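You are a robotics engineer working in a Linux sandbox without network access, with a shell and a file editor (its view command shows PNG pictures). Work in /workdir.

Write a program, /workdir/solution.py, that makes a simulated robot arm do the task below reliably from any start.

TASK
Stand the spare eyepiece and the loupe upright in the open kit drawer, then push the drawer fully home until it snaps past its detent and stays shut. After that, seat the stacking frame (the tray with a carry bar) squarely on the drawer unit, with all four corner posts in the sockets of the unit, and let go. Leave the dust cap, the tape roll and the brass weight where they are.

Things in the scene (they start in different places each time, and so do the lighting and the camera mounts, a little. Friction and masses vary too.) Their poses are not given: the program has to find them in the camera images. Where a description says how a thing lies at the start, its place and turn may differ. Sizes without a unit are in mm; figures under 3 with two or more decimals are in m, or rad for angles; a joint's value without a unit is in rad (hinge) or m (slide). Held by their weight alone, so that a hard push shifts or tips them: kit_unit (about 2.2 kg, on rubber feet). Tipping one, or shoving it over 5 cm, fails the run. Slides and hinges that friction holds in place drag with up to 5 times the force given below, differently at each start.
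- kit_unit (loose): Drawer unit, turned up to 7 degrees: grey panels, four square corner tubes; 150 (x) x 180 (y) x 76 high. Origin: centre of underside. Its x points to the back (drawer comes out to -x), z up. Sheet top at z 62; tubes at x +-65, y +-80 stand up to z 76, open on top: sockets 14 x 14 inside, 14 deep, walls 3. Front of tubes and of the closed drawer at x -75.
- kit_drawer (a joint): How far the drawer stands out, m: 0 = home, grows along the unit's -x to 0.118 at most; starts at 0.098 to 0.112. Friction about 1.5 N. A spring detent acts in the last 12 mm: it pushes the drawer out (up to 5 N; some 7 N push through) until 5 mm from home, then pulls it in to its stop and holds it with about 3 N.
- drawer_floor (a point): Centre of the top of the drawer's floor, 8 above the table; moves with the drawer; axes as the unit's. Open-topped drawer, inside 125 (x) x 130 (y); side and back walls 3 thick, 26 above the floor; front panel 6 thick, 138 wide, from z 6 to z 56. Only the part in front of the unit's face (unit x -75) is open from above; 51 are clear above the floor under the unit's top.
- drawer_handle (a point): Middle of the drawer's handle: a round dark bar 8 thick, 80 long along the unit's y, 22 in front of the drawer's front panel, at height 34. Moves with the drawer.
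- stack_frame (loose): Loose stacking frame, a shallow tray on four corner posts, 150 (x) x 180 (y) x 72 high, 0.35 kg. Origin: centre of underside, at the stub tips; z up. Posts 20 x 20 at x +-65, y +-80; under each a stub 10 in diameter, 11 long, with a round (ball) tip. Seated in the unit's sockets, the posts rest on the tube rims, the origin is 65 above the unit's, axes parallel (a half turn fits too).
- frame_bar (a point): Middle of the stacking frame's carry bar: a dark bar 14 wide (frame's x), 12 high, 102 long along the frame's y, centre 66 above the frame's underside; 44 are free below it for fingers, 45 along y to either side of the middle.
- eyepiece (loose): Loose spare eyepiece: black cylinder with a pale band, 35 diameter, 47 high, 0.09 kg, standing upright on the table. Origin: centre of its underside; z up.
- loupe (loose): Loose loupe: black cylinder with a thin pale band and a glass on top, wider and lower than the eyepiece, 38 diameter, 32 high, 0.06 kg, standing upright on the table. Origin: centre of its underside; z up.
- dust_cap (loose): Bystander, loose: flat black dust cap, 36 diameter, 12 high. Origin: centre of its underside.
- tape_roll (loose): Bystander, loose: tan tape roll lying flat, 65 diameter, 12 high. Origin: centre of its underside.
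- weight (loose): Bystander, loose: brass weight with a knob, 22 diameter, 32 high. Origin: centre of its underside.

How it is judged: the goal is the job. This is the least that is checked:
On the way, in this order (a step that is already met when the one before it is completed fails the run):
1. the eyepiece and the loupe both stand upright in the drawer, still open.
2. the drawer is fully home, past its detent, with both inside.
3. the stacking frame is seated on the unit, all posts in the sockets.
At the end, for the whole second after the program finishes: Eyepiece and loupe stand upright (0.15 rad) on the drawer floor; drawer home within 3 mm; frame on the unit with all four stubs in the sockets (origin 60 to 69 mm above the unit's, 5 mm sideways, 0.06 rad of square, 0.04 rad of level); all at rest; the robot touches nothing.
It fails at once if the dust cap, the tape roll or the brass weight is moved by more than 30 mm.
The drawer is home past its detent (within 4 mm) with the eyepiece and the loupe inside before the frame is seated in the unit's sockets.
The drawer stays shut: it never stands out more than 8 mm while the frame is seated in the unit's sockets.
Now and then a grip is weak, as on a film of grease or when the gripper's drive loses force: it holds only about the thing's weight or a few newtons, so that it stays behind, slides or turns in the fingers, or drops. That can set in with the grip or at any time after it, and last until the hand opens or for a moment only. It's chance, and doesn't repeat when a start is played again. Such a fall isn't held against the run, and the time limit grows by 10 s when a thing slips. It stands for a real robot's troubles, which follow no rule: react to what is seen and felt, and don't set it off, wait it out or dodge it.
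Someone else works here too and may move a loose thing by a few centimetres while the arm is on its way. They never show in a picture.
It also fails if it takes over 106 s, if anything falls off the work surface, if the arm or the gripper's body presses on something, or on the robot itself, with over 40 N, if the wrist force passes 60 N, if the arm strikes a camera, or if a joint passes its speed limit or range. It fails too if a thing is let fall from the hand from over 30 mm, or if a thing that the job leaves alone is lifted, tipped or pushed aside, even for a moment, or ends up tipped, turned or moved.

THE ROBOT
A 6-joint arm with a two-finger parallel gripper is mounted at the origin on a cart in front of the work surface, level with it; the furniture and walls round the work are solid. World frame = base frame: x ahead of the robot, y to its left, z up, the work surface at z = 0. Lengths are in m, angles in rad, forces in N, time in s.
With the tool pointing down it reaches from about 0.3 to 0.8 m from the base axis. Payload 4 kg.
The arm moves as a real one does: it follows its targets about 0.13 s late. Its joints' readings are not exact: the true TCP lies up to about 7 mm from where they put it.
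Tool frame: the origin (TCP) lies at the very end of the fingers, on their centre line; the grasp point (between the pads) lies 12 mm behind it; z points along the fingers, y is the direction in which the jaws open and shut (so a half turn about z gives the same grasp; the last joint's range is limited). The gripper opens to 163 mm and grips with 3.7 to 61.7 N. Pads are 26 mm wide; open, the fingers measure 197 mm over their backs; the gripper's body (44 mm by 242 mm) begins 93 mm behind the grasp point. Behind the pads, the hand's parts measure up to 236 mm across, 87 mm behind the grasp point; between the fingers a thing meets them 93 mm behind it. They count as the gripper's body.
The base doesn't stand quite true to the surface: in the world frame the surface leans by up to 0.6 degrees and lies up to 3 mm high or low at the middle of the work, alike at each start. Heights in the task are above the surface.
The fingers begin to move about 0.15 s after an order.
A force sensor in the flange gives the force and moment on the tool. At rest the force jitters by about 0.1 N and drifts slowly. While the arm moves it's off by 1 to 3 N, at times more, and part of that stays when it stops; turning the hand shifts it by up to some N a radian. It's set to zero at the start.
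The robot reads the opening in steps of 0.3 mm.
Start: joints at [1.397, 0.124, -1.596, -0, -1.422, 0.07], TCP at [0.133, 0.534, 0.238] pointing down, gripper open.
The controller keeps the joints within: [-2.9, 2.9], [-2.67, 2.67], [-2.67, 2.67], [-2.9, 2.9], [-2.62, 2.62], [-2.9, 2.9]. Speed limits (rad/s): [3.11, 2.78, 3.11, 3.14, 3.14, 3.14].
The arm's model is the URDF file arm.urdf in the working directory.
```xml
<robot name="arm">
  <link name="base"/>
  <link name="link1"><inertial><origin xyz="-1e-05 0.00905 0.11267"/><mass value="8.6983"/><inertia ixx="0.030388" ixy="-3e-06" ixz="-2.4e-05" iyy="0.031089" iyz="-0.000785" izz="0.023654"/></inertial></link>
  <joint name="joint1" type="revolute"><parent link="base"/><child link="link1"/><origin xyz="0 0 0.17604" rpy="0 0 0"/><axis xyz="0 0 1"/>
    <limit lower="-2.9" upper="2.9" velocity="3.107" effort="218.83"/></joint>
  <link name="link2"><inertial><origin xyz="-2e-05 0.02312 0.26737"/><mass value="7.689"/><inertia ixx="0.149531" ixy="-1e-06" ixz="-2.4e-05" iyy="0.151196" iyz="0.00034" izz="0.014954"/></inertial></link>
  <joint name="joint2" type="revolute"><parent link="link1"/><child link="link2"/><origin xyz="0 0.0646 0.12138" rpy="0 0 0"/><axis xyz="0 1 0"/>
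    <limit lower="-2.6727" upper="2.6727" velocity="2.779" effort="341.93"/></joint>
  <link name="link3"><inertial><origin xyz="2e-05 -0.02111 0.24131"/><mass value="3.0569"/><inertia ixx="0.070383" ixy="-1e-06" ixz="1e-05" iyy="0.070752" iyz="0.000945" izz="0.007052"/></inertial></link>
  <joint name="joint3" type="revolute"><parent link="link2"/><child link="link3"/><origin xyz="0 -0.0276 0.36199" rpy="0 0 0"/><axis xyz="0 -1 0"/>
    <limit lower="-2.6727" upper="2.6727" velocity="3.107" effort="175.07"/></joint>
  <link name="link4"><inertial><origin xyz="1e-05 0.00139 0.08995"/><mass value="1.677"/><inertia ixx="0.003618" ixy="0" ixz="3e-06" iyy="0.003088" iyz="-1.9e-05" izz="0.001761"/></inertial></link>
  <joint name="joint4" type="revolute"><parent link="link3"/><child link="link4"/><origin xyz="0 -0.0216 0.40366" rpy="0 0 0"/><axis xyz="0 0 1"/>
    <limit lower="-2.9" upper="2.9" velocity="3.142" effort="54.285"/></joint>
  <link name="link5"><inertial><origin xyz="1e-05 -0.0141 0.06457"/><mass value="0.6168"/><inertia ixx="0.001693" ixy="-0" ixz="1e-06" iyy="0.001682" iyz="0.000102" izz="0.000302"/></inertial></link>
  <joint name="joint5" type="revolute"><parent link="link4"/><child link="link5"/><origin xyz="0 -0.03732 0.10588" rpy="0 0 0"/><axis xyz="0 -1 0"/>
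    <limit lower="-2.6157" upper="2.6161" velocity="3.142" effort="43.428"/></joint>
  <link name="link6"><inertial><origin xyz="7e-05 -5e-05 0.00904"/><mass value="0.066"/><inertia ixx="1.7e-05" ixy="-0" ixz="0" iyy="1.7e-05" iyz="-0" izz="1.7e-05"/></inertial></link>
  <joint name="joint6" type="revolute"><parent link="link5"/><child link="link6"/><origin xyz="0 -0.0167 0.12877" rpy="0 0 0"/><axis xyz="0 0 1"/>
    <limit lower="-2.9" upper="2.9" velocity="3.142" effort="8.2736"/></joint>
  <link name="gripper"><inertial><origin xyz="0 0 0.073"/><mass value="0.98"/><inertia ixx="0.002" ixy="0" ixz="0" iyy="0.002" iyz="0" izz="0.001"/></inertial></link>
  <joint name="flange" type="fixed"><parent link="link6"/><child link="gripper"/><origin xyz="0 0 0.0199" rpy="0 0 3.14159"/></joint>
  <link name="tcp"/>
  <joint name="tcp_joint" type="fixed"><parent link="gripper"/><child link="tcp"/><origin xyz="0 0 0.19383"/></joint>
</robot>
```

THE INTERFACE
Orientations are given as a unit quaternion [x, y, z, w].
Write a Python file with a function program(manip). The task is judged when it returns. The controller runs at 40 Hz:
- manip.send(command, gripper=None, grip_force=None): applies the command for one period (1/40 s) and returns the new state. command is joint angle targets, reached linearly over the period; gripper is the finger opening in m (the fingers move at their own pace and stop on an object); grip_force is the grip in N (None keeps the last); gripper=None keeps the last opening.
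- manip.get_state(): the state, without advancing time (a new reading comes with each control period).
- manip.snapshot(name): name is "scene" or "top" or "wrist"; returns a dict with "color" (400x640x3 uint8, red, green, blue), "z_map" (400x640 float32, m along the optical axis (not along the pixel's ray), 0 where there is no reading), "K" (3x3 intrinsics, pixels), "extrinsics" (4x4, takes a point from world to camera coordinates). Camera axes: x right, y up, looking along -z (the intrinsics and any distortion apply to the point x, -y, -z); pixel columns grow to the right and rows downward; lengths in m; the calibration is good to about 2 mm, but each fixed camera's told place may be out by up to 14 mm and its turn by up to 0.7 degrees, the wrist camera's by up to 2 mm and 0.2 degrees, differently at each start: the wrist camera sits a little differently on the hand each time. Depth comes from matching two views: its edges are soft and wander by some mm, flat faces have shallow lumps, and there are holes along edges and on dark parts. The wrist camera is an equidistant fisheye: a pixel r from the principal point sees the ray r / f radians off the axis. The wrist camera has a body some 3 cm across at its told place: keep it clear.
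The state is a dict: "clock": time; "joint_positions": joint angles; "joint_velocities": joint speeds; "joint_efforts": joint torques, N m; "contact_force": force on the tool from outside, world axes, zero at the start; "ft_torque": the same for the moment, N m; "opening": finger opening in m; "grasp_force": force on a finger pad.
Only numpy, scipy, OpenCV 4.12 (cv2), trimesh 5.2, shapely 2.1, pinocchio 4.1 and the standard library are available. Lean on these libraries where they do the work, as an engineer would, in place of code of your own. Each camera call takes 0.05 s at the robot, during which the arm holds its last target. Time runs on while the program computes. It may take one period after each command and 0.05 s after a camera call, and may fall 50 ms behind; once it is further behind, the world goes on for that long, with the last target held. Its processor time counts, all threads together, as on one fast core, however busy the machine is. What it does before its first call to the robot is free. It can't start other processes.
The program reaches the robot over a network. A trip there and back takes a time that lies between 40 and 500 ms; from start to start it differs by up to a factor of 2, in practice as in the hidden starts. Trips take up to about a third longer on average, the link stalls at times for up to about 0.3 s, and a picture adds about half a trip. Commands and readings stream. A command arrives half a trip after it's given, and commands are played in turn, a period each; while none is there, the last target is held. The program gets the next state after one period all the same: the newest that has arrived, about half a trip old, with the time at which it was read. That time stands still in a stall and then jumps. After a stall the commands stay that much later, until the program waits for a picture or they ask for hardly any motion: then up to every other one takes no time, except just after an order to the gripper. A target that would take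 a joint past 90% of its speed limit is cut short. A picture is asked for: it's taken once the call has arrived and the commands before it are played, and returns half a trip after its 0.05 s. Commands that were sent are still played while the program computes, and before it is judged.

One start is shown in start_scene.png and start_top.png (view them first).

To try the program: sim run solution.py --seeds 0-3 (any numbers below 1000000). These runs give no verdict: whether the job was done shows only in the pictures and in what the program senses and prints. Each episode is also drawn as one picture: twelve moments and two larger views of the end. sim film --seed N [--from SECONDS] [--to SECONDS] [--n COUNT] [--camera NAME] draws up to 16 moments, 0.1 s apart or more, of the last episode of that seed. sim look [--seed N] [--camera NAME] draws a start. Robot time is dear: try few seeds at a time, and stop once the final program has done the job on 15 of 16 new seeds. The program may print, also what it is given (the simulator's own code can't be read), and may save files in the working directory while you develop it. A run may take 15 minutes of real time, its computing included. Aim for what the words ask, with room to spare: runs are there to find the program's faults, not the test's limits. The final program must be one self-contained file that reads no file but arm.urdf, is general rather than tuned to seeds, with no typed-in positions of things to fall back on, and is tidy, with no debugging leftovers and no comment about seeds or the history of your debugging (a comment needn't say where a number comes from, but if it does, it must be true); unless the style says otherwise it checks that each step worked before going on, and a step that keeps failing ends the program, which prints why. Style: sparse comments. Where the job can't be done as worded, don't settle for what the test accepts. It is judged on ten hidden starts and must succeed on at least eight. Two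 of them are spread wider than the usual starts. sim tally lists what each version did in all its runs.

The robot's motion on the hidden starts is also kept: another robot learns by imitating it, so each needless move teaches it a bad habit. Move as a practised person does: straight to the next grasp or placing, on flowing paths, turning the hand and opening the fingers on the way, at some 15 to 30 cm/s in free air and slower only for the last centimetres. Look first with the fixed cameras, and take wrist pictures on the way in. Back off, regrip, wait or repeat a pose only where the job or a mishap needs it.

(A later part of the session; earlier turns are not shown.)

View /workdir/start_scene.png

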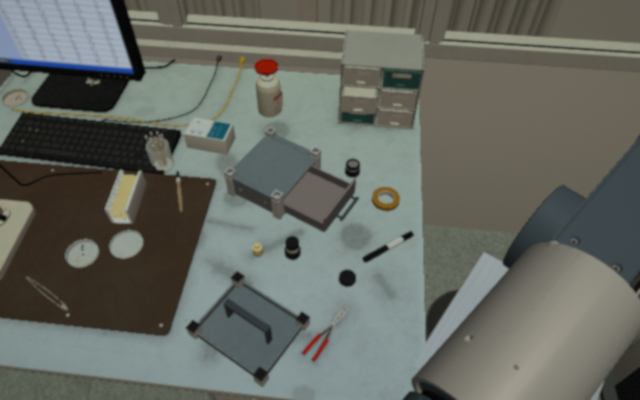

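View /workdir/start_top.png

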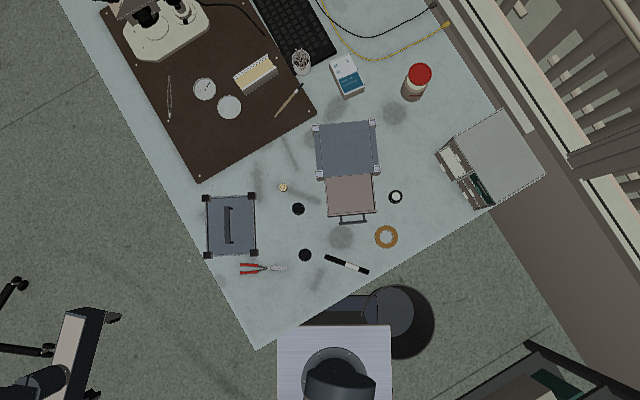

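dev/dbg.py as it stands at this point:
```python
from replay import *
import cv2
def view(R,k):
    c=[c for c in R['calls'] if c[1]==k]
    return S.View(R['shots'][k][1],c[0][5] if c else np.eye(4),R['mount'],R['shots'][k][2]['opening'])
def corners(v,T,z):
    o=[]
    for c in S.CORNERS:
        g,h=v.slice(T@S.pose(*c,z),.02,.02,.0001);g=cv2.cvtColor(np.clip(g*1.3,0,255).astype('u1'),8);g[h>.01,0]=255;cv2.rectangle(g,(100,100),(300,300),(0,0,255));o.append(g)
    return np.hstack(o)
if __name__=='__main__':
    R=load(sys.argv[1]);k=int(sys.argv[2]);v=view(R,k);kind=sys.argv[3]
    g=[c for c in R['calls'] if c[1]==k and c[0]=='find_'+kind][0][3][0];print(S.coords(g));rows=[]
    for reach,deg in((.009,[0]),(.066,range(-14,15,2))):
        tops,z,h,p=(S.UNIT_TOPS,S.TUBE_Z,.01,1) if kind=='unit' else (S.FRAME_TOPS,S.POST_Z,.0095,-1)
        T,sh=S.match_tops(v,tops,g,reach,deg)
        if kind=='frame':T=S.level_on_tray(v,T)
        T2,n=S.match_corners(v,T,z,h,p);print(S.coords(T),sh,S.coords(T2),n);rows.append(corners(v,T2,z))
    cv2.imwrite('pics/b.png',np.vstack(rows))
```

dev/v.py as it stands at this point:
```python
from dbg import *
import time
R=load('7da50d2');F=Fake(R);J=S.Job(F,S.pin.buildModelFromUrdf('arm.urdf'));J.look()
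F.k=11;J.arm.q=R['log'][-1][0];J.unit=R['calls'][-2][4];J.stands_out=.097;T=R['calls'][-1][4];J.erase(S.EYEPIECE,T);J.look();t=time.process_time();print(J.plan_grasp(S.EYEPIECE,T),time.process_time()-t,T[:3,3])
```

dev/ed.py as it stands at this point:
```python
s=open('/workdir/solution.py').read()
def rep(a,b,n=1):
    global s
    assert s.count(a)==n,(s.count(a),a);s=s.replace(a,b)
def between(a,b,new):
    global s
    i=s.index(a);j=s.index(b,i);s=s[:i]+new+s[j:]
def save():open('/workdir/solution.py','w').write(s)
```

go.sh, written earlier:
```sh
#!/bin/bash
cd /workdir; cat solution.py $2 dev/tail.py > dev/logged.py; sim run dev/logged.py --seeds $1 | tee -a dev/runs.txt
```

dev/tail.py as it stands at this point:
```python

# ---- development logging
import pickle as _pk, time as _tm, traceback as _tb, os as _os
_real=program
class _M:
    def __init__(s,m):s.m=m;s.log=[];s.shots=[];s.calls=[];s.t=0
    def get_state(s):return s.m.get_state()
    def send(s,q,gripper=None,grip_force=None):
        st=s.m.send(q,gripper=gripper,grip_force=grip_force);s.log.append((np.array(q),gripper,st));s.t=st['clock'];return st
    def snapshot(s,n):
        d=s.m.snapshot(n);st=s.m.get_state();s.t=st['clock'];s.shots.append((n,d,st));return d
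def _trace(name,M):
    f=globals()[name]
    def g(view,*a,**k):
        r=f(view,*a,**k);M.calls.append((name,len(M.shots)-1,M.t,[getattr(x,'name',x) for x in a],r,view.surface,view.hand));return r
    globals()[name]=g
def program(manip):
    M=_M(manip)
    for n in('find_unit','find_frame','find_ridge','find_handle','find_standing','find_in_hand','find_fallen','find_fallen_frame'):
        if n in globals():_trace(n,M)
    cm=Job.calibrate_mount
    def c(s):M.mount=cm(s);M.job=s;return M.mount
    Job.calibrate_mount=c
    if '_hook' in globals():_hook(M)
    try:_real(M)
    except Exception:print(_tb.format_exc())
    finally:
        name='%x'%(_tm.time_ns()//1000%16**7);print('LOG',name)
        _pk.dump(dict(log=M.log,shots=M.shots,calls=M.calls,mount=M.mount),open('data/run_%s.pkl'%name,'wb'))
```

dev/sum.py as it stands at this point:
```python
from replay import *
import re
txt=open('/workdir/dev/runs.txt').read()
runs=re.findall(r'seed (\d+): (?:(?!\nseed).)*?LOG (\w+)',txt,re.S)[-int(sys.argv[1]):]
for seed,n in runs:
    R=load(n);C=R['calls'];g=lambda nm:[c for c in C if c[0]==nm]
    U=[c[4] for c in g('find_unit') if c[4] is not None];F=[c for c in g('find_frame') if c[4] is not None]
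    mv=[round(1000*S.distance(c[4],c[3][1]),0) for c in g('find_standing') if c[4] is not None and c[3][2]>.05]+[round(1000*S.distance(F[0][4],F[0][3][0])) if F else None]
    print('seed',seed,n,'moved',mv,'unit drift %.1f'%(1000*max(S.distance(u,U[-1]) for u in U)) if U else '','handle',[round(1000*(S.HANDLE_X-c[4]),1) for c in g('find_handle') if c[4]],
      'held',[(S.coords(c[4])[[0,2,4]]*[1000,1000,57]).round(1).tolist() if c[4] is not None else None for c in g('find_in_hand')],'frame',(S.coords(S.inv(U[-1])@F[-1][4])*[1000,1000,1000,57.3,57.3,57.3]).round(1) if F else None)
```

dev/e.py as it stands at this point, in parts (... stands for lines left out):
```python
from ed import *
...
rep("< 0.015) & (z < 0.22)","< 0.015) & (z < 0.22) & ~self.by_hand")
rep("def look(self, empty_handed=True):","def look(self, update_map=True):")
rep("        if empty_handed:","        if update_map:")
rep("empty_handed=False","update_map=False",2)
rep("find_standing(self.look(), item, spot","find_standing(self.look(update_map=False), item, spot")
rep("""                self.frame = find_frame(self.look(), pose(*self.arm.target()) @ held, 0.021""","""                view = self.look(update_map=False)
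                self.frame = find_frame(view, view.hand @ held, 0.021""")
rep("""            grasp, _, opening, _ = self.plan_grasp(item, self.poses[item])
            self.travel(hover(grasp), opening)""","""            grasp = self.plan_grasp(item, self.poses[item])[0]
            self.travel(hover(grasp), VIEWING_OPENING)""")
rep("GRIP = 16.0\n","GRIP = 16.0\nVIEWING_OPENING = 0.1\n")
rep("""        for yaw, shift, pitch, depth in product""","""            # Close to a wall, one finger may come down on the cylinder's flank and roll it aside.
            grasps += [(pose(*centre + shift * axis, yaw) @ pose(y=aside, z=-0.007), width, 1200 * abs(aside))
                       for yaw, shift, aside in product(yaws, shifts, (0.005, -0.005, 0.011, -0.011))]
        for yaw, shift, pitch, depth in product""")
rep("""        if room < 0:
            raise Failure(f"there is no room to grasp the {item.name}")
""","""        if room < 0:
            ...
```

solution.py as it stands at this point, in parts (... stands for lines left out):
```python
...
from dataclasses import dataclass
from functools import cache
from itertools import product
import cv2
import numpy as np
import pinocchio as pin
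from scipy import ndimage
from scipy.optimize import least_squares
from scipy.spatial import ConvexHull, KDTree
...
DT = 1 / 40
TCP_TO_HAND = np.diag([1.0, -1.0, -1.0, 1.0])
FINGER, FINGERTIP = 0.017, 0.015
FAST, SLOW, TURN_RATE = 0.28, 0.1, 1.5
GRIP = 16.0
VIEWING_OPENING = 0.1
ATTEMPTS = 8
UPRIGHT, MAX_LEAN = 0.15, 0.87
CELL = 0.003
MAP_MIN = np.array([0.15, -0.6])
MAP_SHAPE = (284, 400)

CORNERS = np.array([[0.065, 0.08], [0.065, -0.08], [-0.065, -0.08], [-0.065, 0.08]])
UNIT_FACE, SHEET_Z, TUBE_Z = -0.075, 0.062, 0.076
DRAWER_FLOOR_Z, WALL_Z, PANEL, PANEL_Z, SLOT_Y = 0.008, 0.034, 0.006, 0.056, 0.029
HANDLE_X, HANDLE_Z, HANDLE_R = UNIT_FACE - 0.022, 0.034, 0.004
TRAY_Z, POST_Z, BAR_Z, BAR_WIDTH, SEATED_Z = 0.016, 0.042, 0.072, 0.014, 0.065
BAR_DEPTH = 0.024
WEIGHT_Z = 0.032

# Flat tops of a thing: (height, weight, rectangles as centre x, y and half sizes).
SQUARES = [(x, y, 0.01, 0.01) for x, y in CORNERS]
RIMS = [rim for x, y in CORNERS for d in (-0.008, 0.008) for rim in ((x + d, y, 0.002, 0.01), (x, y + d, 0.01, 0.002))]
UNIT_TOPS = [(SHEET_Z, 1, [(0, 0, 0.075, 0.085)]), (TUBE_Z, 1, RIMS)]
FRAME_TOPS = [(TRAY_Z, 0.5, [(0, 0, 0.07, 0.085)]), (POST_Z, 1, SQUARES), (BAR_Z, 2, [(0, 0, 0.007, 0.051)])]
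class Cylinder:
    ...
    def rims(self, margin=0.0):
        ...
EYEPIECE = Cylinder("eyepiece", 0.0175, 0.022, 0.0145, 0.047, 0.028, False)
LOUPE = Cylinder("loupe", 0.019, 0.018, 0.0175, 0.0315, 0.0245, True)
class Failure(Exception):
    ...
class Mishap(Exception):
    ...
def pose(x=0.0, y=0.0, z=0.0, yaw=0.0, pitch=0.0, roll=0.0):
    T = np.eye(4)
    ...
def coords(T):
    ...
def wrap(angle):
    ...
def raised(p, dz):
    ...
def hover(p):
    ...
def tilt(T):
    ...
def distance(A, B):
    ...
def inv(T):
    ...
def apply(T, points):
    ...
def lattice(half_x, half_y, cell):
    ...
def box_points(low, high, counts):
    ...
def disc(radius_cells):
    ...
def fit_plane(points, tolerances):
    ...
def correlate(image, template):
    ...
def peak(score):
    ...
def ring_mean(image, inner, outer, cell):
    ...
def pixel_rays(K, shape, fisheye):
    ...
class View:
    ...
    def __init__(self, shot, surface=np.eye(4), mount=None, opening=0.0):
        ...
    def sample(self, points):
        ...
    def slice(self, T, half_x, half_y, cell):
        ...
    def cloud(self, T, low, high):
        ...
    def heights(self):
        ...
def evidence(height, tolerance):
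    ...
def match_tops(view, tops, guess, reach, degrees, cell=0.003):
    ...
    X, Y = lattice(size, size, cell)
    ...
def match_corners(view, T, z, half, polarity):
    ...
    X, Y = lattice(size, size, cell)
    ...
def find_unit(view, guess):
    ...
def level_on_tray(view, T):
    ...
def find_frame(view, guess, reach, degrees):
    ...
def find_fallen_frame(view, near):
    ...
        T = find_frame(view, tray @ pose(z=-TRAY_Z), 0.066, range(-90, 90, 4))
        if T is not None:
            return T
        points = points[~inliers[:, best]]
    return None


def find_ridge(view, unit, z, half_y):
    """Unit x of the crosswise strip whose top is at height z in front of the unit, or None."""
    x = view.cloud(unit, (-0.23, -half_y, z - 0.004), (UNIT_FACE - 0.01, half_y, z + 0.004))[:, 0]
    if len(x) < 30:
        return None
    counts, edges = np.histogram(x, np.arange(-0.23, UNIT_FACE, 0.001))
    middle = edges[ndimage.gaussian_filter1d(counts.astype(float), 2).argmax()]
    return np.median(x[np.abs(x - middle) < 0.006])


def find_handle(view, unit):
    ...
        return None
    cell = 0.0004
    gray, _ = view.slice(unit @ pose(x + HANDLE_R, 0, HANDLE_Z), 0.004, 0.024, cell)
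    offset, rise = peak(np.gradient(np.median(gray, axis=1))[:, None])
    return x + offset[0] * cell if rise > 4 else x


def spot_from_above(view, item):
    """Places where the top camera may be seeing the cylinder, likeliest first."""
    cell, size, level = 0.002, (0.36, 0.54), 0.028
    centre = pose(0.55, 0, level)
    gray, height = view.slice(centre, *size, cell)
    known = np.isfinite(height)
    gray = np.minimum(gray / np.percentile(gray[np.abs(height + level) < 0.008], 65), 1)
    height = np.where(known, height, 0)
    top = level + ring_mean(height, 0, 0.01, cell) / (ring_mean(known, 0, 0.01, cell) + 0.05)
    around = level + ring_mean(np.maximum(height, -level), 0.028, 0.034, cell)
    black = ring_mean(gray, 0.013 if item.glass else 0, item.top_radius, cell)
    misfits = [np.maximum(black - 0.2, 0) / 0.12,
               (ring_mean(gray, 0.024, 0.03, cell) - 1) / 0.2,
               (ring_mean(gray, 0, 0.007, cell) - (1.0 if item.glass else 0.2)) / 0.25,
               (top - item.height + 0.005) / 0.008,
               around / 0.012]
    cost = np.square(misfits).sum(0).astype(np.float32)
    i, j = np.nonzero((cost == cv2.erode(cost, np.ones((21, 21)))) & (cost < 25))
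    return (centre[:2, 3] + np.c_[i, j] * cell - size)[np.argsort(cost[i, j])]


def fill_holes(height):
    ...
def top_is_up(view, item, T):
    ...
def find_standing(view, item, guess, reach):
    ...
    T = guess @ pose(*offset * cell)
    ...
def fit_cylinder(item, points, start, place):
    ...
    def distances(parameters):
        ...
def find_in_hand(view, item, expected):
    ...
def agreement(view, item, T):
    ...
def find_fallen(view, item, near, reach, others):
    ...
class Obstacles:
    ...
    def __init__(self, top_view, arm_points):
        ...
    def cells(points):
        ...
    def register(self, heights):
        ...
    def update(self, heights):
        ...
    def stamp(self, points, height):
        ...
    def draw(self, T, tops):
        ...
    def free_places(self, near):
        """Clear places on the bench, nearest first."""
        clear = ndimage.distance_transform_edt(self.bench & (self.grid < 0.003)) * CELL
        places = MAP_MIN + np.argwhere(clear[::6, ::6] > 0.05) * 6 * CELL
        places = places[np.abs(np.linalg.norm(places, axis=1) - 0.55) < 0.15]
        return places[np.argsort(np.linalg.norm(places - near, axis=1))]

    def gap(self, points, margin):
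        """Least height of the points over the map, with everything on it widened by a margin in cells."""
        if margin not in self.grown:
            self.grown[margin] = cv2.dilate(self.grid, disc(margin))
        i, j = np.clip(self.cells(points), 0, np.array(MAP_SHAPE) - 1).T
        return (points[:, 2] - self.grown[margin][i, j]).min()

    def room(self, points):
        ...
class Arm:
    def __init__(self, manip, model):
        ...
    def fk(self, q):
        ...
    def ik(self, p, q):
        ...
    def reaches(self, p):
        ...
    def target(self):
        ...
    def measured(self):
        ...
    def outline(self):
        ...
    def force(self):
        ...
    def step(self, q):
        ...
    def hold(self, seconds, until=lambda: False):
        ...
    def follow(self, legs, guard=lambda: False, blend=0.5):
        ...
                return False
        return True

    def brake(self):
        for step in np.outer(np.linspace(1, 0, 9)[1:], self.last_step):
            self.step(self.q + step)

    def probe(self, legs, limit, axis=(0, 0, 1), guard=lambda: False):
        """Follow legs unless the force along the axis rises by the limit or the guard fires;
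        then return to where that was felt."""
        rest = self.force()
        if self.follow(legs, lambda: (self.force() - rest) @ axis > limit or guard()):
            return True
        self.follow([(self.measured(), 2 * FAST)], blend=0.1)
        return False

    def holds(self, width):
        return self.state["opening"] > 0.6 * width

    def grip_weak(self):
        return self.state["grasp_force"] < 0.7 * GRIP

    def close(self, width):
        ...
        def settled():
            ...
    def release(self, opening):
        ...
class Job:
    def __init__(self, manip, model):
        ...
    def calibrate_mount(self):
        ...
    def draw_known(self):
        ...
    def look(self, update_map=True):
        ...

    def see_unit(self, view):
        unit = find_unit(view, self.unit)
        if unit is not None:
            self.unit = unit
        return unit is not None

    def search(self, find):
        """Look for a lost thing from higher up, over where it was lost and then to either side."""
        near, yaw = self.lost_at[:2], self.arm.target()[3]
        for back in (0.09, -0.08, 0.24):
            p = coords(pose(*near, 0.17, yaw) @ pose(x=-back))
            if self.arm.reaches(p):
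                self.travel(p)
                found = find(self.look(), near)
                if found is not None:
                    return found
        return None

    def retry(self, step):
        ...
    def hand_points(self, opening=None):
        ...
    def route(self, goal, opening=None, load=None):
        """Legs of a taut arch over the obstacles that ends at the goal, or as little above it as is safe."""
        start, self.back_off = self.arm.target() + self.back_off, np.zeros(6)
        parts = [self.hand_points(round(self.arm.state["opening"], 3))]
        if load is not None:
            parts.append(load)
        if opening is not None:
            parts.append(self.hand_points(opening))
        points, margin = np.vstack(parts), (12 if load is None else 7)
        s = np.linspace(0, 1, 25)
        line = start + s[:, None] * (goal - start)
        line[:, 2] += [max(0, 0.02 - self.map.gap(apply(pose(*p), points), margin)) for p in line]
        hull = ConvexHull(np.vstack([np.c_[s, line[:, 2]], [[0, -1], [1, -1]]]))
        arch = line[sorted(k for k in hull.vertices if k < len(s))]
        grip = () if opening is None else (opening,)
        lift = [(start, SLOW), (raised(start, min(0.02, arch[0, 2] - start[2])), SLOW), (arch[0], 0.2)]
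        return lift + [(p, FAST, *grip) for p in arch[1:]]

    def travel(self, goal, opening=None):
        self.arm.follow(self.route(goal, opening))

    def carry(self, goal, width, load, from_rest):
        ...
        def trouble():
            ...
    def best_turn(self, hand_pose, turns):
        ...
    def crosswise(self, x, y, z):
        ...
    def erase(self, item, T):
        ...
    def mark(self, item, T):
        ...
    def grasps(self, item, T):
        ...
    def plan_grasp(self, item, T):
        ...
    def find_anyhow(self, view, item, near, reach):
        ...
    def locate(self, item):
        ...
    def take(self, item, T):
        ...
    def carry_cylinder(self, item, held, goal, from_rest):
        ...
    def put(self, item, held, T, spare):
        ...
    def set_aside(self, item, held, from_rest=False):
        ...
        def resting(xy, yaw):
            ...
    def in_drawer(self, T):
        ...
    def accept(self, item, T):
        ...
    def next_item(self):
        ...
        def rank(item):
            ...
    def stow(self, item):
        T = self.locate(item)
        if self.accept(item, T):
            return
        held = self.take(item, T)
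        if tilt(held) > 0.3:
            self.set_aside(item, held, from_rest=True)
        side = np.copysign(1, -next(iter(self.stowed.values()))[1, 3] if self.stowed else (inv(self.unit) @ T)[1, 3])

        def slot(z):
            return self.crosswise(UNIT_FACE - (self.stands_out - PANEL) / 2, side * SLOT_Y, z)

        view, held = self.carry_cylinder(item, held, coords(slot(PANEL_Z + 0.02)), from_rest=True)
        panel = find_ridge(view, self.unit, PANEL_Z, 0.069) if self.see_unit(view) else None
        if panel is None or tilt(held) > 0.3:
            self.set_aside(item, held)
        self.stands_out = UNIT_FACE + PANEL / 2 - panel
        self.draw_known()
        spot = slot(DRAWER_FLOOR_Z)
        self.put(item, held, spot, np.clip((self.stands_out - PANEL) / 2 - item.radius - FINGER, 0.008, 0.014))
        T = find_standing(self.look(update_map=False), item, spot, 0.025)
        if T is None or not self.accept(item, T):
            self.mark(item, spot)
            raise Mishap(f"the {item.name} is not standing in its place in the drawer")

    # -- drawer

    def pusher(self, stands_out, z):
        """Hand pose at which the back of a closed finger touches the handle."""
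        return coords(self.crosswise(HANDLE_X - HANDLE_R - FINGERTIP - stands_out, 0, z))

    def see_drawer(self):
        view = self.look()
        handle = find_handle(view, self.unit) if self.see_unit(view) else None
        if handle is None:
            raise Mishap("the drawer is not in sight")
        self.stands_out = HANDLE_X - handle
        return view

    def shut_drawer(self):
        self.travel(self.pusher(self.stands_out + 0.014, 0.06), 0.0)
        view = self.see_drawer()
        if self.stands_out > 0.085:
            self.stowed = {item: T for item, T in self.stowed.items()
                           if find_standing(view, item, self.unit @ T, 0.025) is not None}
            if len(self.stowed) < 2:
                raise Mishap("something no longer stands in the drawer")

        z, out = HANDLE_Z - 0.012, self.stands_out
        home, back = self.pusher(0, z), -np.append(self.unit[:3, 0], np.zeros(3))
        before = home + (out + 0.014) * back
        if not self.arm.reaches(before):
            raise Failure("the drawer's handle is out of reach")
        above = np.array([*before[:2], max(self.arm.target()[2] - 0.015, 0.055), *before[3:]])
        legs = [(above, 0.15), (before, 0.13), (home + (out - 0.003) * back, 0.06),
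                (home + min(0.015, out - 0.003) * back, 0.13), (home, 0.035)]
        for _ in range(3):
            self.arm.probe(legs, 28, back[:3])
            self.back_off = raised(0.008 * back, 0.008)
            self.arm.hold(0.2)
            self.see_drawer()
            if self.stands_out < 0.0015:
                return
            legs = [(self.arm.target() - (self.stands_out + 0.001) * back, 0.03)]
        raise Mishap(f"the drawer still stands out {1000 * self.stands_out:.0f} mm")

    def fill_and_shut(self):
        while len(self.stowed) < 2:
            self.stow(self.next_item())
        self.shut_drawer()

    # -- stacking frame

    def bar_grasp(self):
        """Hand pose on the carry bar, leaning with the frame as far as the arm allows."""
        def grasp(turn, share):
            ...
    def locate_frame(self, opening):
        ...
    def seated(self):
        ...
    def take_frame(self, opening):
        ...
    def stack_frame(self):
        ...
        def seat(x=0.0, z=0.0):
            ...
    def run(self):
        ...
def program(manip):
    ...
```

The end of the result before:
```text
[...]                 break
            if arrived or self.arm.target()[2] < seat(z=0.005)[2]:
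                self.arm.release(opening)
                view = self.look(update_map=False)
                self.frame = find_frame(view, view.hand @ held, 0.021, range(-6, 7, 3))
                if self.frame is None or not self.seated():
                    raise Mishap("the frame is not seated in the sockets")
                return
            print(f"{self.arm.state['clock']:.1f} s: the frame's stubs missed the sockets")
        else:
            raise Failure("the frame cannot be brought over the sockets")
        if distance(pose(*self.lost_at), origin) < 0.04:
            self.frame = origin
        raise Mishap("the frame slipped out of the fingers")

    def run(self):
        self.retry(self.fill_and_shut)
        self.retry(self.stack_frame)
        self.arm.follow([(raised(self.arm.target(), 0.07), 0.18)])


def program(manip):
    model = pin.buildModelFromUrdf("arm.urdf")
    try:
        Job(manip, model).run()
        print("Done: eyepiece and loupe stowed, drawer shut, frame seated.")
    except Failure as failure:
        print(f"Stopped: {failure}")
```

```bash
cd /workdir; ls data | grep de5ba4a; python3 dev/rep.py de5ba4a; cat > dev/v.py <<'E'
from dbg import *
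R=load('de5ba4a');A=S.Arm(Fake(R),S.pin.buildModelFromUrdf('arm.urdf'))
for q,g,s in R['log'][::2]:
    if 14.4<s['clock']:print('%.3f'%s['clock'],(A.fk(q)[:3,3]*1000).round(),(A.fk(s['joint_positions'])[:3,3]*1000).round(),'%.1f %.1f %.1f'%(g*1000,s['opening']*1000,s['grasp_force']),s['contact_force'].round(1))
E
python3 dev/v.py
```

View /workdir/pics/a.png

```text
run_de5ba4a.pkl
mount [ 0.0686 -0.0164  0.1738]
2 3.8 find_unit  None
2 3.8 find_standing loupe [ 0.6284  0.0655  0.      0.     -0.      0.    ]
3 7.3 find_in_hand loupe [-0.0018  0.     -0.0085  0.     -0.0243 -0.    ]
3 7.3 find_unit  [ 0.6645 -0.1096  0.     -0.0624  0.      0.    ]
3 7.3 find_ridge  -0.16913482546806335
4 9.0 find_standing loupe [ 0.5472 -0.0715  0.008   1.5084 -0.      0.    ]
5 11.6 find_unit  [ 0.6625 -0.1113  0.     -0.0634  0.      0.    ]
5 11.6 find_standing eyepiece [ 0.4185 -0.2311  0.      0.     -0.      0.    ]
6 15.3 find_in_hand eyepiece None
6 15.3 find_unit  [ 0.6624 -0.1086  0.     -0.0621  0.      0.    ]
6 15.3 find_ridge  -0.1694001853466034
7 16.1 find_standing eyepiece [ 0.5443 -0.1328  0.008  -1.6329  0.      0.    ]
8 17.4 find_unit  [ 0.6625 -0.1083  0.     -0.0621  0.      0.    ]
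8 17.4 find_ridge  -0.17390234768390656
8 17.4 find_handle  -0.16990234768390655
path dev when z<.05: max 4.0; overall 5.6
14.450 [ 515. -153.   92.] [ 449. -206.   78.] 0.0 34.5 16.0 [ 4.6  1.3 -0.8]
14.508 [ 522. -147.   92.] [ 459. -199.   85.] 0.0 34.5 16.0 [ 4.6  1.4 -0.6]
14.550 [ 528. -142.   92.] [ 465. -194.   89.] 40.5 34.5 16.0 [ 6.3  2.1 -1.2]
14.608 [ 533. -138.   92.] [ 474. -187.   92.] 40.5 34.5 16.0 [ 5.5  0.  -0.6]
14.650 [ 537. -135.   91.] [ 480. -182.   93.] 40.5 34.5 16.0 [ 4.9  0.8 -1. ]
14.692 [ 539. -134.   91.] [ 486. -177.   93.] 0.0 34.5 16.0 [ 4.4  1.1 -1.2]
14.758 [ 540. -133.   91.] [ 496. -169.   93.] 0.0 34.5 16.0 [5.4 1.4 0.1]
14.800 [ 540. -132.   91.] [ 502. -164.   93.] 0.0 34.5 16.0 [ 5.1  1.  -1.3]
14.858 [ 540. -132.   91.] [ 510. -157.   93.] 0.0 34.5 16.0 [ 4.9  0.7 -1.3]
15.300 [ 540. -132.   91.] [ 539. -133.   92.] 0.0 16.1 0.0 [5.9 0.8 0.2]
15.350 [ 539. -133.   92.] [ 539. -133.   92.] 0.0 6.7 0.0 [5.4 0.2 0.2]
15.408 [ 539. -133.   92.] [ 540. -133.   92.] 0.0 2.0 0.0 [5.5 0.2 0.5]
15.450 [ 539. -133.   92.] [ 540. -133.   92.] 0.0 0.7 0.0 [5.4 0.  0.3]
15.508 [ 539. -133.   92.] [ 540. -133.   92.] 0.0 0.3 0.0 [5.4 0.3 0.1]
15.558 [ 539. -133.   92.] [ 540. -133.   92.] 0.0 0.3 0.0 [5.3 0.1 0.2]
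15.600 [ 539. -133.   92.] [ 540. -133.   92.] 0.0 0.3 0.0 [ 5.4  0.1 -0.1]
15.658 [ 539. -133.   92.] [ 540. -133.   92.] 0.0 0.3 0.0 [ 5.4 -0.   0. ]
15.700 [ 539. -133.   92.] [ 540. -133.   92.] 46.2 0.3 0.0 [ 5.3  0.2 -0. ]
15.750 [ 539. -133.   92.] [ 540. -133.   92.] 46.2 0.3 0.0 [ 5.6  0.  -0.2]
15.800 [ 539. -133.   92.] [ 540. -133.   92.] 46.2 0.3 0.0 [ 5.5  0.1 -0.2]
15.850 [ 539. -133.   92.] [ 540. -133.   92.] 46.2 0.3 0.0 [ 5.5 -0.  -0.3]
15.900 [ 539. -133.   92.] [ 540. -133.   92.] 46.2 0.3 0.0 [ 5.5  0.4 -0.1]
16.175 [ 539. -133.   92.] [ 539. -133.   91.] 46.2 37.9 0.0 [ 5.6 -0.5 -0.1]
16.225 [ 539. -133.   92.] [ 539. -133.   91.] 46.2 43.2 0.0 [ 5.4 -0.1 -0.1]
16.275 [ 539. -133.   92.] [ 539. -133.   92.] 46.2 45.2 0.0 [ 5.6 -0.3 -0.2]
16.325 [ 539. -133.   93.] [ 539. -133.   92.] 46.2 45.9 0.0 [ 5.3 -0.3 -0.3]
16.375 [ 539. -133.   94.] [ 539. -133.   92.] 46.2 46.2 0.0 [5.5 0.1 0.1]
16.425 [ 538. -133.   96.] [ 539. -133.   92.] 46.2 46.2 0.0 [5.4 0.  0.1]
16.475 [ 535. -131.   98.] [ 539. -133.   92.] 46.2 46.2 0.0 [5.6 0.  0.1]
16.533 [ 529. -130.   99.] [ 539. -133.   92.] 0.0 46.2 0.0 [ 5.5  0.2 -0.3]
16.575 [ 522. -127.   99.] [ 539. -133.   93.] 0.0 46.2 0.0 [ 5.9 -0.3  0. ]
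16.625 [ 512. -123.   99.] [ 538. -133.   94.] 0.0 46.2 0.0 [ 6.2  0.1 -0.8]
16.675 [ 500. -119.   97.] [ 537. -132.   95.] 0.0 46.2 0.0 [7.  0.4 0.7]
16.725 [ 487. -114.   95.] [ 534. -132.   97.] 0.0 46.2 0.0 [ 7.1 -0.4 -0.4]
16.767 [ 475. -109.   92.] [ 530. -131.   98.] 0.0 46.2 0.0 [ 6.6 -0.9  1.1]
16.833 [ 463. -105.   90.] [ 519. -127.   99.] 0.0 41.9 0.0 [ 5.9 -0.1 -0. ]
16.875 [ 453. -101.   88.] [ 511. -124.   98.] 0.0 35.5 0.0 [ 6.6 -0.5  0.3]
16.925 [445. -98.  87.] [ 499. -120.   97.] 0.0 26.5 0.0 [ 7.5 -0.8  1.4]
16.958 [440. -96.  86.] [ 491. -117.   96.] 0.0 20.1 0.0 [ 6.6 -0.4  0.4]
17.025 [437. -95.  85.] [ 474. -111.   93.] 0.0 7.4 0.0 [ 6.1  0.9 -0.6]
17.083 [436. -95.  85.] [ 461. -106.   91.] 0.0 2.0 0.0 [ 5.  -0.  -0.1]
17.125 [435. -95.  85.] [ 452. -103.   89.] 0.0 1.0 0.0 [4.  0.  0.2]
17.175 [435. -95.  85.] [ 444. -100.   88.] 0.0 0.3 0.0 [ 3.8  0.8 -0.2]
17.475 [435. -95.  85.] [436. -96.  86.] 0.0 0.3 0.0 [5.5 0.5 0.6]
17.525 [436. -95.  85.] [436. -96.  85.] 0.0 0.3 0.0 [5.4 0.3 0.9]
17.567 [436. -95.  84.] [435. -95.  85.] 0.0 0.3 0.0 [5.4 0.2 1. ]
17.625 [438. -95.  83.] [436. -95.  85.] 0.0 0.3 0.0 [ 5.4 -0.3  0.5]
17.650 [440. -95.  82.] [436. -95.  85.] 0.0 0.3 0.0 [ 5.3 -0.1  0.9]
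17.650 [444. -95.  79.] [436. -95.  85.] 0.0 0.3 0.0 [ 5.3 -0.1  0.9]
17.767 [448. -95.  76.] [436. -95.  85.] 0.0 0.3 0.0 [ 5.5 -0.6  0.8]
17.825 [452. -95.  72.] [436. -95.  84.] 0.0 0.3 0.0 [ 4.2 -0.6  0.7]
17.867 [456. -96.  67.] [436. -95.  83.] 0.0 0.3 0.0 [4.2 0.  0.9]
17.925 [458. -96.  62.] [437. -95.  81.] 0.0 0.3 0.0 [ 4.2 -0.4  0.8]
17.958 [459. -96.  56.] [439. -95.  81.] 0.0 0.3 0.0 [ 4.3 -0.3  1. ]
18.017 [460. -96.  49.] [444. -95.  78.] 0.0 0.3 0.0 [4.8 0.6 0.6]
18.058 [460. -96.  43.] [448. -95.  76.] 0.0 0.3 0.0 [5.7 0.  2.1]
18.058 [461. -96.  38.] [448. -95.  76.] 0.0 0.3 0.0 [5.7 0.  2.1]
18.058 [462. -96.  34.] [448. -95.  76.] 0.0 0.3 0.0 [5.7 0.  2.1]
18.217 [464. -96.  32.] [458. -96.  60.] 0.0 0.3 0.0 [ 5.4 -0.2  0. ]
18.267 [466. -96.  30.] [459. -96.  54.] 0.0 0.3 0.0 [ 6.2  0.  -1.6]
18.325 [469. -96.  29.] [460. -96.  49.] 0.0 0.3 0.0 [ 4.8  0.7 -0.3]
18.350 [472. -97.  29.] [460. -96.  48.] 0.0 0.3 0.0 [ 5.5  1.1 -0.2]
18.425 [476. -97.  29.] [463. -96.  44.] 0.0 0.3 0.0 [6.2 0.4 0.3]
18.475 [481. -97.  29.] [463. -96.  40.] 0.0 0.3 5.3 [ 2.1 -0.3 12. ]
18.525 [486. -97.  29.] [463. -96.  37.] 0.0 0.3 4.9 [ 1.1 -0.5 10.5]
18.567 [492. -98.  29.] [463. -96.  33.] 0.0 0.3 4.2 [-0.9 -1.1  9.2]
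18.625 [498. -98.  29.] [463. -96.  30.] 0.0 0.3 4.1 [-1.2 -1.3  8.6]
18.675 [505. -99.  29.] [465. -96.  28.] 0.0 0.3 4.3 [-1.9 -1.8  9.3]
18.725 [511. -99.  29.] [469. -96.  28.] 0.0 0.3 4.7 [-1.8 -1.4 10.2]
18.775 [517. -99.  29.] [473. -97.  28.] 0.0 0.3 5.3 [-3.  -0.5 11.6]
18.808 [ 523. -100.   29.] [477. -97.  28.] 0.0 0.3 5.7 [-2.3 -0.8 13.3]
18.867 [ 527. -100.   29.] [484. -97.  29.] 0.0 0.3 6.4 [-1.8 -0.2 14.2]
18.908 [ 531. -100.   29.] [489. -98.  29.] 0.0 0.3 7.0 [-2.6 -0.5 14.7]
18.967 [ 534. -100.   29.] [497. -98.  30.] 0.0 0.3 7.9 [-3.  -0.7 16.7]
19.008 [ 537. -100.   29.] [502. -98.  30.] 0.0 0.3 8.7 [-3.3 -0.7 18.4]
19.075 [ 538. -101.   29.] [510. -99.  30.] 0.0 0.3 10.1 [-3.9  0.1 22. ]
19.117 [ 540. -101.   29.] [516. -99.  30.] 0.0 0.3 11.2 [-4.3  0.5 23.7]
19.167 [ 542. -101.   29.] [ 521. -100.   30.] 0.0 0.3 12.5 [-5.7  1.1 26.9]
19.225 [ 543. -101.   29.] [ 527. -100.   30.] 0.0 0.3 14.1 [-5.3  0.1 30.8]
19.258 [ 545. -101.   29.] [ 530. -100.   30.] 0.0 0.3 15.0 [-6.7  0.5 32. ]
19.325 [ 546. -101.   29.] [ 534. -101.   31.] 0.0 0.3 16.8 [-7.8  0.8 36.1]
19.375 [ 546. -101.   29.] [ 537. -101.   31.] 0.0 0.3 18.1 [-8.1  1.6 38.6]
19.417 [ 547. -101.   29.] [ 538. -101.   31.] 0.0 0.3 19.1 [-8.6  1.5 40.3]
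19.467 [ 547. -101.   29.] [ 540. -101.   32.] 0.0 0.3 20.5 [-9.2  1.1 43. ]
19.517 [ 547. -101.   29.] [ 542. -101.   32.] 0.0 0.3 21.9 [-9.   1.1 46.4]
19.575 [ 547. -101.   29.] [ 544. -101.   33.] 0.0 0.3 24.2 [-13.    1.6  51.3]
19.617 [ 547. -101.   29.] [ 545. -101.   33.] 0.0 0.3 26.1 [-14.    2.2  55.3]
```

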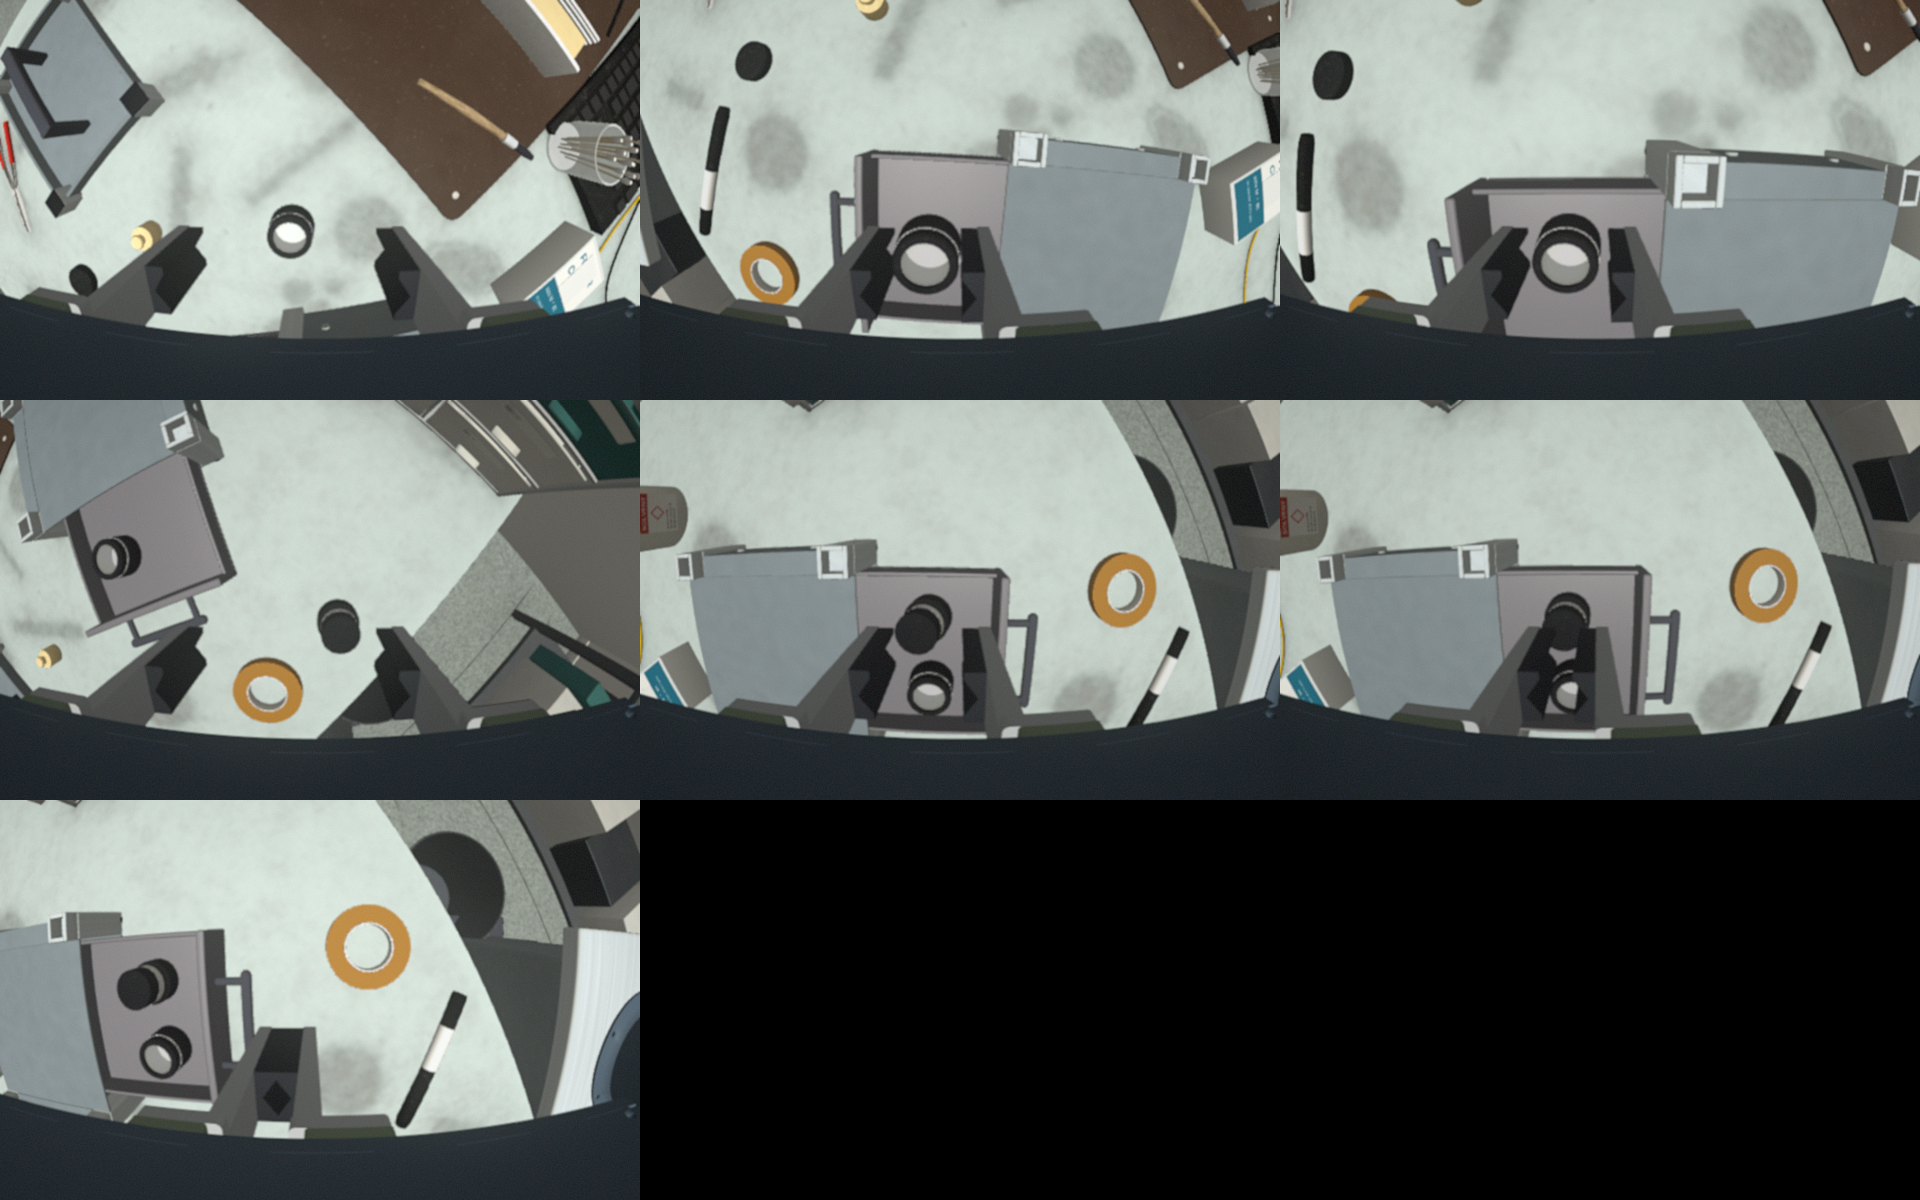

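```bash
cd /workdir; cat > dev/e.py <<'E'
from ed import *
between("def find_ridge(","def spot_from_above(",'''def find_ridge(view, unit, z, half_y, x_range):
    """Unit x of the crosswise strip whose top is at height z, or None."""
    x = view.cloud(unit, (x_range[0], -half_y, z - 0.004), (x_range[1], half_y, z + 0.004))[:, 0]
    counts, edges = np.histogram(x, np.arange(*x_range, 0.001))
    middle = edges[ndimage.gaussian_filter1d(counts.astype(float), 2).argmax()]
    x = x[np.abs(x - middle) < 0.006]
    return np.median(x) if len(x) > 80 else None


def find_drawer(view, unit):
    """How far the drawer stands out, or None: from the top of its front panel, or when nearly home from its handle."""
    panel = find_ridge(view, unit, PANEL_Z, 0.069, (UNIT_FACE - 0.125, UNIT_FACE - 0.006))
    if panel is not None and panel < UNIT_FACE - 0.011:
        return UNIT_FACE + PANEL / 2 - panel
    handle = find_ridge(view, unit, HANDLE_Z + HANDLE_R, 0.04, (HANDLE_X - 0.02, HANDLE_X + 0.007))
    if handle is None:
        return None
    cell = 0.0004
    gray, height = view.slice(unit @ pose(handle + HANDLE_R, 0, HANDLE_Z), 0.004, 0.027, cell)
    clear = ~np.isinf(height).any(0)
    if clear.sum() >= 8:
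        rear_edge, rise = peak(np.gradient(np.median(gray[:, clear], axis=1))[:, None])
        handle += rear_edge[0] * cell * (rise > 4)
    return HANDLE_X - handle


''')
rep('''        panel = find_ridge(view, self.unit, PANEL_Z, 0.069) if self.see_unit(view) else None
        if panel is None or tilt(held) > 0.3:
            self.set_aside(item, held)
        self.stands_out = UNIT_FACE + PANEL / 2 - panel
        self.draw_known()
''','''        if not self.see_drawer(view) or tilt(held) > 0.3:
            self.set_aside(item, held)
        if self.stands_out < OPEN:
            raise Failure("the drawer is not open far enough")
        self.draw_known()
''')
between("    def see_drawer(self","    def fill_and_shut",'''    def shut_drawer(self):
        arm, gap = self.arm, 0.014
        self.travel(self.pusher(self.stands_out + gap, 0.06), 0.0)
        view = self.look()
        if not self.see_drawer(view):
            raise Mishap("the drawer is not in sight")
        if self.stands_out > OPEN:
            self.stowed = {item: T for item, T in self.stowed.items()
                           if find_standing(view, item, self.unit @ T, 0.025) is not None}
            if len(self.stowed) < 2:
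                raise Mishap("something no longer stands in the drawer")

        home, back = self.pusher(0, HANDLE_Z - 0.012), -np.append(self.unit[:3, 0], np.zeros(3))
        before, touching = home + (self.stands_out + gap) * back, max(self.stands_out - 0.003, 0)
        above = np.array([*before[:2], max(arm.target()[2] - 0.015, 0.055), *before[3:]])
        legs = [(above, 0.15), (before, 0.13), (home + touching * back, 0.06),
                (home + min(0.015, touching) * back, 0.13), (home, 0.035)]
        self.back_off = raised(0.008 * back, 0.008)
        for _ in range(3):
            pushed = arm.probe(legs, 16, sideways=28)
            arm.hold(0.2)
            if not self.see_drawer(self.look()):
                raise Mishap("the drawer is not in sight")
            if self.stands_out < 0.0015:
                return
            if not pushed:
                break
            legs = [(arm.target() - (self.stands_out + 0.001) * back, 0.03)]
        raise Mishap(f"the drawer still stands out {1000 * self.stands_out:.0f} mm")

''')
rep("    def search(self",'''    def see_drawer(self, view):
        stands_out = find_drawer(view, self.unit) if self.see_unit(view) else None
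        if stands_out is not None:
            self.stands_out = stands_out
        return stands_out is not None

    def search(self''')
between("    def probe(self","    def holds(",'''    def probe(self, legs, upward, sideways=22, guard=lambda: False):
        """Follow legs unless the force rises by one of the limits or the guard fires; then return to where that was felt."""
        rest = self.force()

        def stop():
            rise = self.force() - rest
            return rise[2] > upward or np.hypot(*rise[:2]) > sideways or guard()

        if self.follow(legs, stop):
            return True
        self.yield_back()
        return False

    def yield_back(self):
        self.follow([(self.measured(), 2 * FAST)], blend=0.1)

''')
rep("""        self.arm.follow(self.route(goal, opening))
""","""        if not self.arm.probe(self.route(goal, opening), 35, sideways=35):
            raise Failure("the hand ran into something")
""")
rep("""        self.yield_back()
        return False

    def yield_back(self):
        self.follow([(self.measured(), 2 * FAST)], blend=0.1)
""","""        self.follow([(self.measured(), 2 * FAST)], blend=0.1)
        return False
""")
rep("WEIGHT_Z = 0.032","OPEN = 0.085\nWEIGHT_Z = 0.032")
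save()
E
python3 dev/e.py; sed -i "s/'find_ridge','find_handle',/'find_drawer',/" dev/tail.py; sed -i "s/round(1000\*(S.HANDLE_X-c\[4\]),1) for c in g('find_handle') if c\[4\]/round(float(1000*c[4]),1) for c in g('find_drawer') if c[4] is not None/; s/round(1000\*S.distance(c\[4\],c\[3\]\[1\]),0)/int(1000*S.distance(c[4],c[3][1]))/" dev/sum.py
cat > dev/v.py <<'E'
from dbg import *
for n in('de5ba4a','7f6474','673bef5','882e0a3','75d3b45','6e3469a','683decd','8701b78','9c1d02a'):
  R=load(n);print(n,[(c[1],round(1000*float(S.find_drawer(view(R,c[1]),c[3][0]) or 9),1)) for c in R['calls'] if c[0]=='find_ridge'])
E
python3 dev/v.py; dev/go.sh 13-15 | grep -v drawn; python3 dev/sum.py 3
```

```text
de5ba4a [(3, 97.1), (6, 97.4), (8, 100.0)]
7f6474 [(3, 108.3), (6, 108.0), (8, 110.2), (9, 0.0)]
673bef5 [(3, 100.3), (6, 100.4), (8, 102.9), (9, 1.3)]
882e0a3 [(3, 109.2), (6, 109.2), (8, 111.9), (9, 0.8)]
75d3b45 [(3, 105.3), (6, 105.2), (8, 107.1), (9, 0.2)]
6e3469a [(4, 98.4), (7, 98.4), (9, 100.1), (10, 0.2)]
683decd [(3, 104.9), (6, 104.6), (8, 106.7), (9, -0.4)]
8701b78 [(3, 97.4), (6, 97.4), (8, 99.7), (9, -0.0)]
9c1d02a [(3, 104.6), (6, 104.2), (8, 106.5), (9, 0.2)]
seed 13: ran (32.9 s, 0.54 s of it while the program computed)
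  peaks (forces smoothed over 0.04 s; joint_speed as a share of its limit): {'wrist_N': 10.27, 'joint_speed': 0.57}; upsets: ['eyepiece was moved 32 mm at 6.7 s']
  printed:
    Done: eyepiece and loupe stowed, drawer shut, frame seated.
    LOG 4a0f7e9
seed 14: ran (31.86 s, 0.59 s of it while the program computed)
  peaks (forces smoothed over 0.04 s; joint_speed as a share of its limit): {'wrist_N': 11.42, 'joint_speed': 0.56}
  printed:
    Done: eyepiece and loupe stowed, drawer shut, frame seated.
    LOG 49f31db
seed 15: ran (31.82 s, 0.63 s of it while the program computed)
  peaks (forces smoothed over 0.04 s; joint_speed as a share of its limit): {'wrist_N': 9.33, 'joint_speed': 0.32}
  printed:
    Done: eyepiece and loupe stowed, drawer shut, frame seated.
    LOG 4c8b330
3 run
seed 13 4a0f7e9 moved [2, 33, 3] unit drift 2.7 handle [97.2, 97.5, 100.0, -0.3] held [[-1.6, -8.6, -1.4], [-2.9, -8.0, 2.0]] frame [-0.6 -0.  65.2  0.  -0.   0. ]
seed 14 49f31db moved [1, 6, 4] unit drift 1.1 handle [104.9, 105.0, 107.4, 0.0] held [[-0.6, -12.2, -1.6], [-1.6, -8.0, 1.2]] frame [ 0.3  0.  65.2 -0.  -0.  -0.1]
seed 15 4c8b330 moved [2, 4, 4] unit drift 2.1 handle [103.8, 104.4, 106.2, 0.0] held [[-1.2, -8.4, -0.4], [-0.8, -7.5, 0.4]] frame [-1.4 -0.3 65.5 -0.   0.  -0. ]
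```

```bash
cd /workdir; cat > dev/e.py <<'E'
from ed import *
between("    def gap(self","    def room(",'''    def gap(self, points, margin, ceiling=np.inf):
        """Least height of the points over the map, cut off at a ceiling and widened by a margin in cells."""
        if margin not in self.grown:
            self.grown[margin] = cv2.dilate(self.grid, disc(margin))
        i, j = np.clip(self.cells(points), 0, np.array(MAP_SHAPE) - 1).T
        return (points[:, 2] - np.minimum(self.grown[margin][i, j], ceiling)).min()

''')
rep("""        line[:, 2] += [max(0, 0.02 - self.map.gap(apply(pose(*p), points), margin)) for p in line]
""","""        for p in line:
            placed = apply(pose(*p), points)
            # Loose things may have been moved and get a wider berth than the tall fixtures.
            gap = min(self.map.gap(placed, margin, TUBE_Z), self.map.gap(placed, 6 if self.registered else 12))
            p[2] += max(0, 0.02 - gap)
""")
rep("""            grasp = self.plan_grasp(item, self.poses[item])[0]
            self.travel(hover(grasp), VIEWING_OPENING)""","""            grasp, _, opening, _ = self.plan_grasp(item, self.poses[item])
            # Fingers held wide leave the cylinder in sight even if it has been moved.
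            wide = self.hand_points(VIEWING_OPENING)
            fits = self.map.gap(apply(pose(*hover(grasp)), wide), 6) > -0.015
            self.travel(hover(grasp), VIEWING_OPENING if fits else opening)""")
save()
E
python3 dev/e.py; cat > dev/v.py <<'E'
from dbg import *
import glob
R=load('7f6474');M=S.pin.buildModelFromUrdf('arm.urdf')
for f in sorted(glob.glob('data/fix*')):
    out,_=pickle.load(open(f,'rb'));Q=dict(R,shots=[out[0],R['shots'][1]]);J=S.Job(Fake(Q),M);J.registered=True;o=[]
    for it in sorted(J.poses,key=lambda i:-J.poses[i][1,3]):
        g,_,op,room=J.plan_grasp(it,J.poses[it]);fits=J.map.gap(S.apply(S.pose(*S.hover(g)),J.hand_points(.1)),6)>-.015
        J.travel(S.hover(g),.1 if fits else op);h=J.arm.target()[2];J.erase(it,J.poses[it])
        J.travel(S.coords(J.crosswise(-.125,0,.08)),.04);o.append((it.name[0],J.poses[it][:2,3].round(2).tolist(),int(np.degrees(g[3])),round(op,3),round(room,3),bool(fits),round(float(h),3),int(np.degrees(J.arm.target()[3]))))
    print(*o)
E
python3 dev/v.py
```

```text
('l', [0.51, 0.14], 39, 0.064, 0.009, True, 0.096, 89) ('e', [0.46, -0.18], 89, 0.061, 0.015, True, 0.095, 90)
('e', [0.54, 0.22], 76, 0.061, 0.015, True, 0.095, 81) ('l', [0.43, -0.33], 111, 0.064, 0.009, True, 0.096, 82)
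('e', [0.55, 0.05], 133, 0.061, 0.012, True, 0.095, 94) ('l', [0.38, -0.17], 63, 0.064, 0.006, True, 0.095, 93)
('l', [0.67, 0.06], 125, 0.064, 0.012, True, 0.095, 86) ('e', [0.44, -0.24], 86, 0.061, 0.012, True, 0.095, 86)
('e', [0.57, 0.04], 105, 0.061, 0.012, True, 0.095, 86) ('l', [0.51, -0.22], 75, 0.064, 0.009, True, 0.096, 86)
('e', [0.51, 0.15], 89, 0.061, 0.003, True, 0.095, 89) ('l', [0.48, -0.2], 60, 0.064, 0.003, True, 0.095, 89)
('e', [0.51, 0.07], 76, 0.061, 0.012, True, 0.095, 89) ('l', [0.46, -0.23], 10, 0.064, 0.009, True, 0.095, 89)
('e', [0.5, 0.09], 103, 0.061, 0.015, True, 0.095, 94) ('l', [0.51, -0.26], 94, 0.064, 0.009, True, 0.096, 94)
('l', [0.58, 0.09], 124, 0.064, 0.015, True, 0.095, 94) ('e', [0.51, -0.31], 114, 0.061, 0.006, True, 0.117, 94)
('l', [0.61, 0.16], 76, 0.064, 0.015, True, 0.095, 85) ('e', [0.53, -0.2], 105, 0.061, 0.009, True, 0.096, 86)
('l', [0.61, 0.06], 76, 0.064, 0.015, True, 0.095, 81) ('e', [0.41, -0.18], 81, 0.061, 0.012, True, 0.095, 82)
('l', [0.49, 0.15], 106, 0.064, 0.012, True, 0.095, 86) ('e', [0.45, -0.14], 86, 0.061, 0.009, True, 0.095, 86)
('l', [0.64, 0.08], 76, 0.064, 0.015, True, 0.095, 89) ('e', [0.45, -0.19], 130, 0.051, 0.009, True, 0.095, 90)
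('l', [0.54, 0.07], 76, 0.064, 0.015, True, 0.095, 93) ('e', [0.53, -0.21], 124, 0.061, 0.009, True, 0.096, 94)
('l', [0.56, 0.1], 76, 0.064, 0.015, True, 0.095, 81) ('e', [0.45, -0.29], 91, 0.061, 0.012, True, 0.106, 82)
```

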